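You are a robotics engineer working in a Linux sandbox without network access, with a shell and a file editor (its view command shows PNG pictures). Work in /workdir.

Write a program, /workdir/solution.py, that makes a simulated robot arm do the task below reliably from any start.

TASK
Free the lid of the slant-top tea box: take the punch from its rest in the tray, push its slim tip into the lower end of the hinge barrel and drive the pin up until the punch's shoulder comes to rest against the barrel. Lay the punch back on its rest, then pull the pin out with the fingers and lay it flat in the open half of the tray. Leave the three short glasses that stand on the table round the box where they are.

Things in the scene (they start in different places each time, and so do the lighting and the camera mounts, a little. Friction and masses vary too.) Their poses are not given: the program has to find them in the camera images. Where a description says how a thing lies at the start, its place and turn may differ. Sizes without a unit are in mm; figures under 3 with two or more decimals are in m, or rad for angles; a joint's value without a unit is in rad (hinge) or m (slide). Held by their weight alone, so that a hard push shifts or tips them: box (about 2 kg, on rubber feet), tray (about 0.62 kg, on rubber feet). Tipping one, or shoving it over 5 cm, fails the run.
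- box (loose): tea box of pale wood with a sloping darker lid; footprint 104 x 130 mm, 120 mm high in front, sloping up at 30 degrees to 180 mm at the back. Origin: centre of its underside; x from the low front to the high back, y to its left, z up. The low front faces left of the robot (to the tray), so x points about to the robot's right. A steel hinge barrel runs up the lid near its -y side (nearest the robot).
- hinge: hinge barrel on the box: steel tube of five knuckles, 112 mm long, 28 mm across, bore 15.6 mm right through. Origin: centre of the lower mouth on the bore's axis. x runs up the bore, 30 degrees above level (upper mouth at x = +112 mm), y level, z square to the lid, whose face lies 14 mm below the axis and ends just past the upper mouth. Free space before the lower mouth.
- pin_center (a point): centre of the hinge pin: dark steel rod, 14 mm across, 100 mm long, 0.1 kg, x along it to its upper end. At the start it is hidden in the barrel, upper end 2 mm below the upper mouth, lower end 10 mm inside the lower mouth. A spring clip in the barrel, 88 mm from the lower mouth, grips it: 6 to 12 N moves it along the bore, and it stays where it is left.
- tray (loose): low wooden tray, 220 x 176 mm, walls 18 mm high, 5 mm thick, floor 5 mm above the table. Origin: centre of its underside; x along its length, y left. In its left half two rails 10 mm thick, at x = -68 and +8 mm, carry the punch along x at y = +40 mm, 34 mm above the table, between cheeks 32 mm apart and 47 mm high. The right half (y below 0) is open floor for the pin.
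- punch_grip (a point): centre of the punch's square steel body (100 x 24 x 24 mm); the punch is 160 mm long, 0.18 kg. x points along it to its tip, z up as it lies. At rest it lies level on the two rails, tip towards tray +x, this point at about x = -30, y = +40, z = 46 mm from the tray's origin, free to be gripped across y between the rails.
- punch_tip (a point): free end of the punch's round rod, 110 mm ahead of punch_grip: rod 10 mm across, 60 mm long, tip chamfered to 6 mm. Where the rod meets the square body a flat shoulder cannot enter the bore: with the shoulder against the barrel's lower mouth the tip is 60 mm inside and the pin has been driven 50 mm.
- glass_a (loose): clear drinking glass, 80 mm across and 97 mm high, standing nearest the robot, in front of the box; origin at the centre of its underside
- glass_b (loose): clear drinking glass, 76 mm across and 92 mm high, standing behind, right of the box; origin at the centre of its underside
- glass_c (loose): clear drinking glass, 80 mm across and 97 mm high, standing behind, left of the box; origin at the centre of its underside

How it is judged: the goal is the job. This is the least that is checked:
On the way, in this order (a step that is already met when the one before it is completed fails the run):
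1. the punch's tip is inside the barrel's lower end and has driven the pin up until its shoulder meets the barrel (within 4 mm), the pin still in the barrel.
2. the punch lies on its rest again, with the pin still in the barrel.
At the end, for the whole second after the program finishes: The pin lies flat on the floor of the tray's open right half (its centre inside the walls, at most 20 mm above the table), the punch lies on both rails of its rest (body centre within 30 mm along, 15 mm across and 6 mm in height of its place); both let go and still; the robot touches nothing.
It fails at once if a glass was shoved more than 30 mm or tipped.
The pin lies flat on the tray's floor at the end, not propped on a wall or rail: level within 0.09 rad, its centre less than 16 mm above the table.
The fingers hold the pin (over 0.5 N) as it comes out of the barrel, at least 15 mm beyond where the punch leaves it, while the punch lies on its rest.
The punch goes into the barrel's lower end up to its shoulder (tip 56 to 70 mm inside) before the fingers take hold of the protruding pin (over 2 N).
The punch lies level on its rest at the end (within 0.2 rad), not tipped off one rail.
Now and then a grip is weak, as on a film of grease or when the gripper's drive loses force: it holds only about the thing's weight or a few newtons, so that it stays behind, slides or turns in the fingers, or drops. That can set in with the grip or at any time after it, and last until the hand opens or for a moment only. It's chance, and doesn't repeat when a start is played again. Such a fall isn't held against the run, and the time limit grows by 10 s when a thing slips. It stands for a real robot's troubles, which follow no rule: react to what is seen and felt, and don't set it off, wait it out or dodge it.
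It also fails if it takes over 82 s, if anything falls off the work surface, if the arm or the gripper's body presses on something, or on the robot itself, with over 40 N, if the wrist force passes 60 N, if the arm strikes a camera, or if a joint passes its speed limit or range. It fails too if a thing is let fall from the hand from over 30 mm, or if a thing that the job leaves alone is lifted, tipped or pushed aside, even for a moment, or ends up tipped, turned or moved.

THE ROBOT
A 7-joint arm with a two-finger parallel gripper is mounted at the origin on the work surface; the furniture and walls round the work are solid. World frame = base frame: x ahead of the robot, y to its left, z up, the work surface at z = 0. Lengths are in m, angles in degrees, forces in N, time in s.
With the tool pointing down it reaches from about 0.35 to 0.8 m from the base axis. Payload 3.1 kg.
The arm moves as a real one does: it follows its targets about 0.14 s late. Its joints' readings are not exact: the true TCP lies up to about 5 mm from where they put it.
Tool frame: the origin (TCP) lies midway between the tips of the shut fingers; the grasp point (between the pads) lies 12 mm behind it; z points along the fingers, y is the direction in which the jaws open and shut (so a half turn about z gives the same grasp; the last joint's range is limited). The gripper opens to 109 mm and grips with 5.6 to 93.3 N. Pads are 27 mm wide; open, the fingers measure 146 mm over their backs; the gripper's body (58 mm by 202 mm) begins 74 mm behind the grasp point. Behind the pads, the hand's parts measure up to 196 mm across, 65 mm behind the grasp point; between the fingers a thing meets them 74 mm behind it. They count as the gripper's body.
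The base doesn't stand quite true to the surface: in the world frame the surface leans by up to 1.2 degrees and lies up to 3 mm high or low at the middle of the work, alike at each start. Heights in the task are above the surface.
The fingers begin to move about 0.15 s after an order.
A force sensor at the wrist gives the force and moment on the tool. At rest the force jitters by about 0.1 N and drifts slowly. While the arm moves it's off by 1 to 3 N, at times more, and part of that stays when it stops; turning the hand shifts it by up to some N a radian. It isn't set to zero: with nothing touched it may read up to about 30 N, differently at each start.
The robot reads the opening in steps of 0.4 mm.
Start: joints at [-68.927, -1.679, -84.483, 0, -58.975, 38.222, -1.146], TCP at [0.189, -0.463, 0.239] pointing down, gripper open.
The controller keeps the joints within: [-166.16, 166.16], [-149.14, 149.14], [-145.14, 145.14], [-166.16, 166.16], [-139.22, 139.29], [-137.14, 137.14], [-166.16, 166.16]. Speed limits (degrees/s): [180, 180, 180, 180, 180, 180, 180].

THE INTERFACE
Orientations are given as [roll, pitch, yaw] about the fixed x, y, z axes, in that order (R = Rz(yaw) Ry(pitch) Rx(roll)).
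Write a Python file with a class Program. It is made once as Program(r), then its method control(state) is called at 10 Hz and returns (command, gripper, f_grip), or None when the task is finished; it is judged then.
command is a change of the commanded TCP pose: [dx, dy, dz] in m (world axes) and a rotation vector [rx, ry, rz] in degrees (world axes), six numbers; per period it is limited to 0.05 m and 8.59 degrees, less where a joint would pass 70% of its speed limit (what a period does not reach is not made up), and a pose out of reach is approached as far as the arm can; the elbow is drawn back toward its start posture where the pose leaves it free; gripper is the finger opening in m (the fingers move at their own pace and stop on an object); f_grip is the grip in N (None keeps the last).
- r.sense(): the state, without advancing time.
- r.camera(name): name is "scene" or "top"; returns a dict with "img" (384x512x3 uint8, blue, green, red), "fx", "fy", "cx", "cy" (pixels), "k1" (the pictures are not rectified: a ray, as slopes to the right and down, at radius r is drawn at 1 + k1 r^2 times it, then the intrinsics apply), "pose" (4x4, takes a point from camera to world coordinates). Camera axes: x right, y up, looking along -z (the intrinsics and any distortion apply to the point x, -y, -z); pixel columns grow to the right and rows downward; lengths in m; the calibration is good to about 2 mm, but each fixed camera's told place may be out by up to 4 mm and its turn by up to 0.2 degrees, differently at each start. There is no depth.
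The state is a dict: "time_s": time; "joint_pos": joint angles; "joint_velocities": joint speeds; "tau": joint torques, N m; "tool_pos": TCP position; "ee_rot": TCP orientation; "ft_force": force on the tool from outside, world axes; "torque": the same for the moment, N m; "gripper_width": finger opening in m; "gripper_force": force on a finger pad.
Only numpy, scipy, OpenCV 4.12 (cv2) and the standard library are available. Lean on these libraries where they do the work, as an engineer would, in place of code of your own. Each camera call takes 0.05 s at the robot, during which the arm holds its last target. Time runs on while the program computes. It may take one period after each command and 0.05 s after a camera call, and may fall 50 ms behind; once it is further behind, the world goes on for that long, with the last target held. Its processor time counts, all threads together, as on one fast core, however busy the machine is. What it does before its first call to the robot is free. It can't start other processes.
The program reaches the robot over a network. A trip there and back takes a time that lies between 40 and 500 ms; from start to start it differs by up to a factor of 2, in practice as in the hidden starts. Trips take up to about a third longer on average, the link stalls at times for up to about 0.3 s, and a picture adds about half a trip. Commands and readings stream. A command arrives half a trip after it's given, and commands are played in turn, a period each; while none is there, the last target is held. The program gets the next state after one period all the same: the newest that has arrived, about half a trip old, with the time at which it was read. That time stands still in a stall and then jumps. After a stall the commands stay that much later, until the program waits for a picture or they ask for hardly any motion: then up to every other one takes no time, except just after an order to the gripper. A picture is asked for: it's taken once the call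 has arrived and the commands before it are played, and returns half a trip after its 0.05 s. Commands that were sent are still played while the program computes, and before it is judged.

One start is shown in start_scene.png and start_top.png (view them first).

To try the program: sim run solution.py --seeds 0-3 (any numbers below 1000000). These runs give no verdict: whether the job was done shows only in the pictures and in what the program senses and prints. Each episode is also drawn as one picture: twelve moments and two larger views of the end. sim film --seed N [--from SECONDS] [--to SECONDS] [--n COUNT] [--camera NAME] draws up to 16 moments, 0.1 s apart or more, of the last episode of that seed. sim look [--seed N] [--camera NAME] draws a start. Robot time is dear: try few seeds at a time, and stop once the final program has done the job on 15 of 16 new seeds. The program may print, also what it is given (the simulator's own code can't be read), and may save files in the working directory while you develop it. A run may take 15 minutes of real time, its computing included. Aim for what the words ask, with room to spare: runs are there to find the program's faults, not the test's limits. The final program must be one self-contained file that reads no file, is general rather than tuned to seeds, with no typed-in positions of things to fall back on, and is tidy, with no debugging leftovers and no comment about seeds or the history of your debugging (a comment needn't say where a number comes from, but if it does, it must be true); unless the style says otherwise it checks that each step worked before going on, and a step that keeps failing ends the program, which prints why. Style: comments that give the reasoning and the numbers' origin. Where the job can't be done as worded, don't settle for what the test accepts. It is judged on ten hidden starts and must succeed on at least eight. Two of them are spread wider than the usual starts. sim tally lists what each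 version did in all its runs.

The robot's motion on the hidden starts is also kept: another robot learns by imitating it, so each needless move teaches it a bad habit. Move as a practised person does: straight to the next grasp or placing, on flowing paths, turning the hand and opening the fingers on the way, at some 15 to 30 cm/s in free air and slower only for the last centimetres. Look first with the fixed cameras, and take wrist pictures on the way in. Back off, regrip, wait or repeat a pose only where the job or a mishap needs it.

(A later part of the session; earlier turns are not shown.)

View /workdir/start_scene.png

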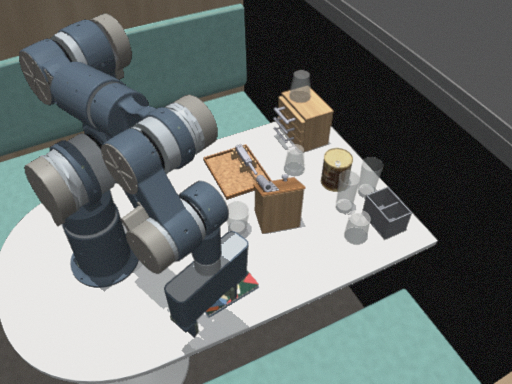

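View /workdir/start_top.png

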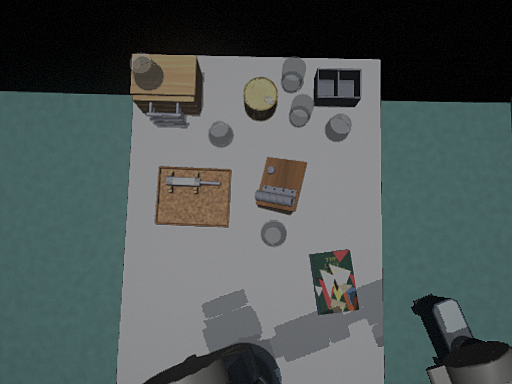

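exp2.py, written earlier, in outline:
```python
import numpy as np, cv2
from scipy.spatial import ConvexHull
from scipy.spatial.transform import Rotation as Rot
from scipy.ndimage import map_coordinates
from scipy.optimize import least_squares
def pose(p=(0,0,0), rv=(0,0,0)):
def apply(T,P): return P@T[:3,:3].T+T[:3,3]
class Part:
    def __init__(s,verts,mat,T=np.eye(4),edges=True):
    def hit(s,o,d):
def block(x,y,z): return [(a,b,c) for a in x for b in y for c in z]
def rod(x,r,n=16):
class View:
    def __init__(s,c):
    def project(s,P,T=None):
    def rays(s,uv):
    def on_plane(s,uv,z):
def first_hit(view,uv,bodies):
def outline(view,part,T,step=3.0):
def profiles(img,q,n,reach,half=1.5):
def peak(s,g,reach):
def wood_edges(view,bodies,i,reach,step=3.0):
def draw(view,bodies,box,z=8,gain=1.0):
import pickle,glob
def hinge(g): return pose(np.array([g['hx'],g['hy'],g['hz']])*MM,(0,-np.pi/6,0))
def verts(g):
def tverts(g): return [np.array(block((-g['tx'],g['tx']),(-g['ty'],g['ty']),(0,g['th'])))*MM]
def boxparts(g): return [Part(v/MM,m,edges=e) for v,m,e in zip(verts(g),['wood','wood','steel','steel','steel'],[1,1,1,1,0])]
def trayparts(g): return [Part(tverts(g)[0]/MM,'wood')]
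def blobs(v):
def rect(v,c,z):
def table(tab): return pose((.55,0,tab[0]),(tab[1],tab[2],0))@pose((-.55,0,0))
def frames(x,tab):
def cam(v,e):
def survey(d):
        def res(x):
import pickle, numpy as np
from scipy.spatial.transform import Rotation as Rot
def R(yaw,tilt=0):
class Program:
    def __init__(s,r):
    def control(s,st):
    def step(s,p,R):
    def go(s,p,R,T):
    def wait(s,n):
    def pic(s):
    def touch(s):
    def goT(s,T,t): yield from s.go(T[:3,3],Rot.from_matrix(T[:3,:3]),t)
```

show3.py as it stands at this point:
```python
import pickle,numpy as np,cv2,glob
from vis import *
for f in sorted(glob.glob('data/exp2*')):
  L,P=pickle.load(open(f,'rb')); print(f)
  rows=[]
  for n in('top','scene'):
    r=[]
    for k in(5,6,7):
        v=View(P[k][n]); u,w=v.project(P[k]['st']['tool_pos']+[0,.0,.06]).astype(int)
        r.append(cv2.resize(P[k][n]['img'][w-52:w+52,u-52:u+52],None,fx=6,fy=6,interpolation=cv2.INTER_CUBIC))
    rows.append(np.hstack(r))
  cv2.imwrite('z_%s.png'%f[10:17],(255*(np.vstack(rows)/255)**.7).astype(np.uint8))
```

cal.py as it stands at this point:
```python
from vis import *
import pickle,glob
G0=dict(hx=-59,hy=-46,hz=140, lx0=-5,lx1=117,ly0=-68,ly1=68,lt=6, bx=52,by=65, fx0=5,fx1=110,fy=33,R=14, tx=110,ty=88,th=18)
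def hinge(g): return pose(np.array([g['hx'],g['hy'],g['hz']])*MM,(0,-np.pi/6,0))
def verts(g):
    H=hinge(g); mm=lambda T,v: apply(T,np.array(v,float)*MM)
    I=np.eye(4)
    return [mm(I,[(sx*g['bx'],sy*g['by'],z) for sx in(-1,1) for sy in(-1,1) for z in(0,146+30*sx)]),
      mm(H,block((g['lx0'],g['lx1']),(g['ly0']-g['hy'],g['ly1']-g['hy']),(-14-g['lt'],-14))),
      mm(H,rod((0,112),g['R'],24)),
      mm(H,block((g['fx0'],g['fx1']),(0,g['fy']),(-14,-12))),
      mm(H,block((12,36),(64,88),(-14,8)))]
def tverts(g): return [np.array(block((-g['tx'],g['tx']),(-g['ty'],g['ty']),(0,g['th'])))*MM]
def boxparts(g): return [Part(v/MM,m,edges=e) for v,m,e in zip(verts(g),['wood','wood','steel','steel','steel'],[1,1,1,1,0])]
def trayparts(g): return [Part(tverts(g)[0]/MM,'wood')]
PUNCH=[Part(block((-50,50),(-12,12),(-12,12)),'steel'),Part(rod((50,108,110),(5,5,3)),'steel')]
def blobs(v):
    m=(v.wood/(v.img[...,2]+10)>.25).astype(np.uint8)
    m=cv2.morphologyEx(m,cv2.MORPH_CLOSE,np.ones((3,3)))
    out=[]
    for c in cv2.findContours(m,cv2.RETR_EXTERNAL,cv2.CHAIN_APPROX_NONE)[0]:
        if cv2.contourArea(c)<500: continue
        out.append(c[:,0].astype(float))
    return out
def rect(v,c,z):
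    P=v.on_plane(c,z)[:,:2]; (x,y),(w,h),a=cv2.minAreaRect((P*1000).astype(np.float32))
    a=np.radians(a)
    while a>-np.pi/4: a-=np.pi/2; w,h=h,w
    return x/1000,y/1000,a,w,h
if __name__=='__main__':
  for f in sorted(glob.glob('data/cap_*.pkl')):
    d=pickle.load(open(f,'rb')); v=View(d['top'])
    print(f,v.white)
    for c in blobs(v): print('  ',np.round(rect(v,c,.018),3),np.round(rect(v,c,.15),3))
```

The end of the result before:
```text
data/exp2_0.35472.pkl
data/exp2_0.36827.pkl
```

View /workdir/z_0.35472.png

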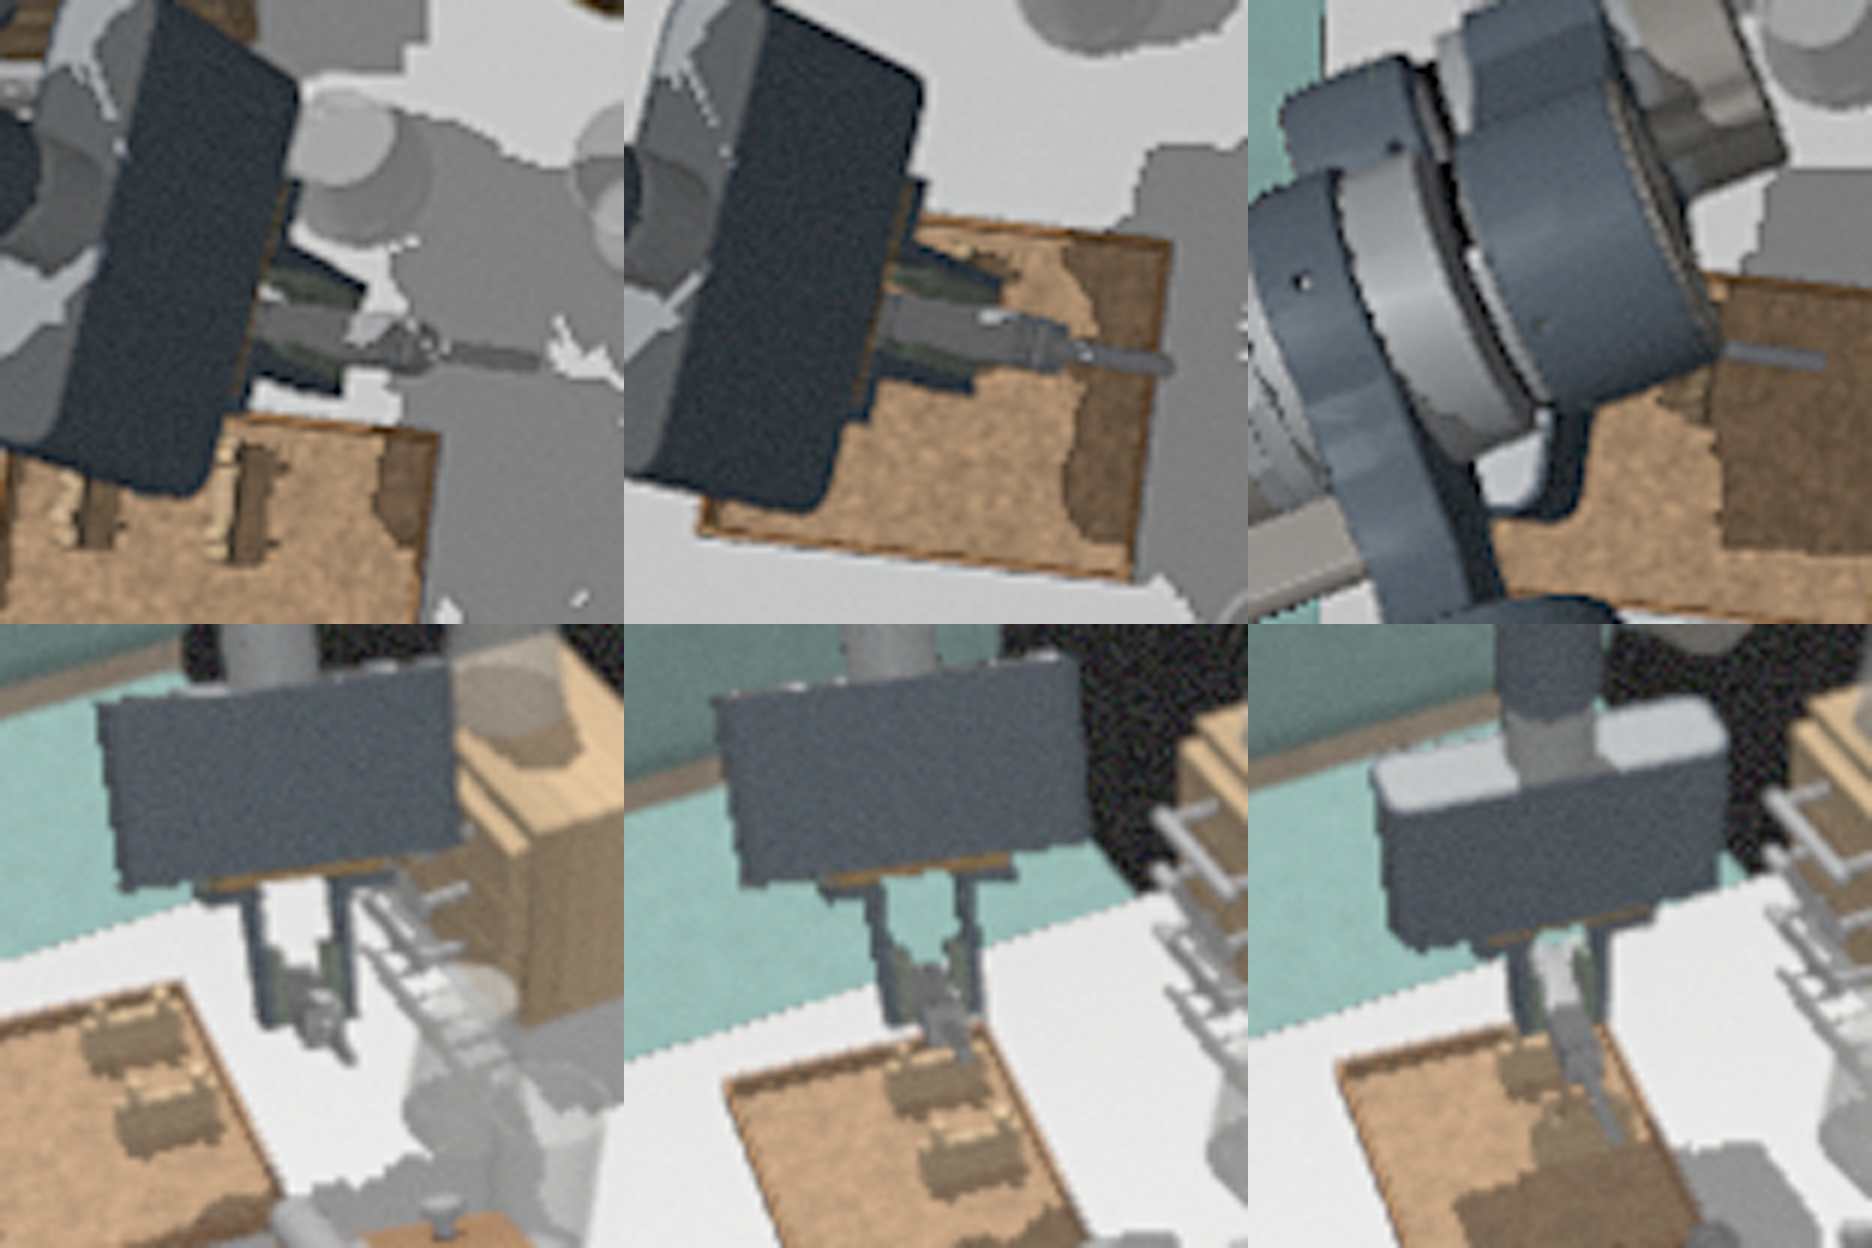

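```bash
cd /workdir; cat > cal3.py <<'E'
from exp2 import *
from scipy.optimize._numdiff import approx_derivative
np.set_printoptions(precision=2,suppress=True,linewidth=180)
H0=dict(bx=29,by=101,r=10,z0=-86,z1=-186,fx=13.5,fo=18.5,fi=7,fz=0,pz=-42,pi=0)
def hverts(g,w):
    a=np.arange(4)*np.pi/6; r=g['r']
    V=[[(sx*(g['bx']-r+r*np.cos(t)),sy*(g['by']-r+r*np.sin(t)),z) for t in a for sx in(-1,1) for sy in(-1,1) for z in(g['z0'],g['z1'])]]
    for s in(-1,1):
        V.append(block((-g['fx'],g['fx']),(s*(w+g['fi']),s*(w+g['fo'])),(-80,g['fz'])))
        V.append(block((-13.5,13.5),(s*(w+g['pi']),s*(w+8)),(g['pz'],g['fz'])))
    V.append(block((-22,22),(-max(w+46,52),max(w+46,52)),(-86,-76)))
    V.append(block((-24,24),(-24,24),(-300,-180)))
    return [np.array(v,float)*MM for v in V]
def hparts(g,w): return [Part(v/MM,'hand',edges=i<5) for i,v in enumerate(hverts(g,w))]
def tool(st):
    T=np.eye(4); T[:3,:3]=Rot.from_euler('xyz',st['ee_rot'],degrees=True).as_matrix(); T[:3,3]=st['tool_pos']; return T
def any_edges(view,bodies,i,reach,step=3.0):
    parts,T=bodies[i]; out=[]
    for j,p in enumerate(parts):
        if not p.edges: continue
        P,q,n,info=outline(view,p,T,step)
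        ids,m=first_hit(view,np.vstack([q-.3*n,q+.3*n,q+1.5*n]),bodies)
        ids=ids.reshape(3,-1); m=m.reshape(3,-1)
        ok=(ids[0]==p)&(m[1]!=p.mat)&(m[2]!=p.mat)&(m[1]!='hand')
        if not ok.any(): continue
        s,g=profiles(view.img,q[ok],n[ok],reach)
        off,st=peak(s,np.linalg.norm(g,axis=-1),reach)
        out.append(dict(j=j,P=P[ok],q=q[ok]+off[:,None]*n[ok],n=n[ok],st=st,off=off,info=[x[ok] for x in info]))
    return out
if __name__=='__main__':
  S=[]
  for f in sorted(glob.glob('data/exp2*')) if (glob:=__import__('glob')) else 0:
    L,P=pickle.load(open(f,'rb')); import exp2
    keep=[]; V0=exp2.View
    exp2.View=lambda c:(keep.append(V0(c)),keep[-1])[1]
    F=survey(P[0]); exp2.View=V0
    for k in range(1,9):
        vs=[View(P[k][n]) for n in('top','scene')]
        for v,u in zip(vs,keep): v.T=u.T
        S.append(dict(vs=vs,F=F,T=tool(P[k]['st']),w=P[k]['st']['gripper_width']*500,x=np.r_[0,0,-.0065,0,0,0],k=k,held=k in(4,5,6,7)))
  keys=list(H0); g=dict(H0); NG=len(keys)
  def TT(s,x): T=s['T'].copy(); T[:3,3]+=x[:3]; T[:3,:3]=cv2.Rodrigues(x[3:].copy())[0]@T[:3,:3]; return T
  for reach in(4,3,2,1.5,1.5):
    for s in S:
        T=TT(s,s['x']); s['bodies']=[(hparts(g,s['w']),T),(boxparts(G0),s['F'][0]),(PUNCH,T@inv(pose((0,0,-.012),(0,np.pi,0))) if s['held'] else s['F'][2])]; s['obs']=[]
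        for k,v in enumerate(s['vs']):
            if k==0 and s['k'] not in(4,5,6,8): continue
            for o in any_edges(v,s['bodies'],0,reach): o['k']=k; s['obs'].append(o)
    def res(z):
        gg=dict(zip(keys,z[:NG]*1000)); out=[]
        for n,s in enumerate(S):
            x=z[NG+6*n:NG+6*n+6]; V=hverts(gg,s['w']); T=TT(s,x)
            for o in s['obs']:
                a,b,w=o['info']; vv=V[o['j']]; P=vv[a]*(1-w)+vv[b]*w
                o['r']=((s['vs'][o['k']].project(apply(T,P))-o['q'])*o['n']).sum(1)*(o['st']>8); out.append(o['r']/.3)
        pr=np.r_[(z[:NG]*1000-list(H0.values()))/5,((z[NG:].reshape(-1,6)-[0,0,-.0065,0,0,0])/[.005,.005,.005,.004,.004,.004]).ravel()]
        return np.r_[np.concatenate(out),pr]
    z=np.r_[[g[k]/1000 for k in keys],np.concatenate([s['x'] for s in S])]
    for _ in range(2):
        r=res(z); J=approx_derivative(res,z,method='2-point',abs_step=1e-6); w=1/(1+(r/reach)**2); w[-len(z):]=1
        z=z-np.linalg.solve(J.T@(J*w[:,None]),J.T@(w*r))
    r=res(z); g.update(zip(keys,z[:NG]*1000))
    for n,s in enumerate(S): s['x']=z[NG+6*n:NG+6*n+6]
    print(np.median(abs(r))*.3,{k:round(float(g[k]),1) for k in keys})
  for s in S: print(s['k'],s['T'][:3,3],s['x']*([1000]*3+[57.3]*3))
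  cols=[]
  for n in(3,5,15):
    s=S[n]; r=[]
    for v in s['vs']:
        u,w=v.project(apply(s['T'],np.array([0,0,-.06]))).astype(int); r.append(draw(v,s['bodies'],(u-52,w-52,u+52,w+52),6,1.4))
    cols.append(np.vstack(r))
  cv2.imwrite('z.png',np.hstack(cols))
E
sed -i 's/^if __name__/import glob\nif __name__/; s/ if (glob:=__import__(.glob.)) else 0//' cal3.py; time python3 cal3.py
```

View /workdir/z.png

```text
0.3170547940459982 {'bx': 26.0, 'by': 99.7, 'r': 11.6, 'z0': -86.9, 'z1': -195.4, 'fx': 13.2, 'fo': 17.3, 'fi': 8.5, 'fz': -2.1, 'pz': -45.2, 'pi': 0.0}
0.25793518384793224 {'bx': 25.5, 'by': 100.1, 'r': 12.5, 'z0': -89.7, 'z1': -196.6, 'fx': 14.4, 'fo': 17.1, 'fi': 9.3, 'fz': -0.9, 'pz': -44.6, 'pi': 0.3}
0.21763791610683084 {'bx': 26.7, 'by': 100.3, 'r': 14.0, 'z0': -92.1, 'z1': -196.3, 'fx': 14.4, 'fo': 17.0, 'fi': 9.5, 'fz': -0.5, 'pz': -43.5, 'pi': 0.5}
0.1954333861266703 {'bx': 27.3, 'by': 100.3, 'r': 14.8, 'z0': -92.8, 'z1': -196.0, 'fx': 14.2, 'fo': 17.1, 'fi': 9.5, 'fz': -0.0, 'pz': -43.3, 'pi': 0.5}
0.19035634033463492 {'bx': 27.5, 'by': 100.4, 'r': 15.0, 'z0': -93.1, 'z1': -195.9, 'fx': 14.1, 'fo': 17.1, 'fi': 9.5, 'fz': 0.1, 'pz': -43.1, 'pi': 0.6}
1 [0.57 0.22 0.1 ] [ 1.02  9.01 -4.34  0.05 -0.01  0.09]
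2 [0.57 0.22 0.03] [-0.18  7.4  -5.13  0.1   0.06  0.19]
3 [0.57 0.22 0.03] [ 0.65  8.85 -5.8   0.07  0.04  0.19]
4 [0.56 0.06 0.06] [ 0.62  7.21 -3.68  0.47  0.02  0.03]
5 [0.62 0.11 0.12] [ 0.17  2.75 -6.87  0.08  0.01  0.01]
6 [0.53 0.15 0.15] [-2.9  -3.22  2.28  0.16 -0.02  0.14]
7 [0.57 0.22 0.07] [ 1.04  9.65 -4.78  0.09  0.08 -0.02]
8 [ 0.51 -0.14  0.25] [-1.4   3.21 -9.38  0.09  0.13 -0.27]
1 [0.57 0.22 0.1 ] [ 2.48  6.49 -8.38  0.25  0.32  0.11]
2 [0.57 0.22 0.03] [ 1.86  5.05 -8.64  0.25  0.08  0.19]
3 [0.57 0.22 0.03] [ 2.16  6.35 -9.42  0.26  0.22  0.19]
4 [0.59 0.05 0.06] [ 0.66  2.65 -5.76 -0.18  0.47 -0.35]
5 [0.66 0.1  0.12] [ 1.85  2.64 -5.97 -0.18  0.41 -0.23]
6 [0.57 0.14 0.15] [ 1.99  3.17 -5.74 -0.19  0.27 -0.11]
7 [0.57 0.22 0.07] [ 1.22  3.18 -6.47  0.01  0.23  0.11]
8 [ 0.53 -0.15  0.25] [ 0.01  2.63 -6.33 -0.2   0.34 -0.26]

real	0m27.744s
user	0m30.763s
sys	0m0.472s
```

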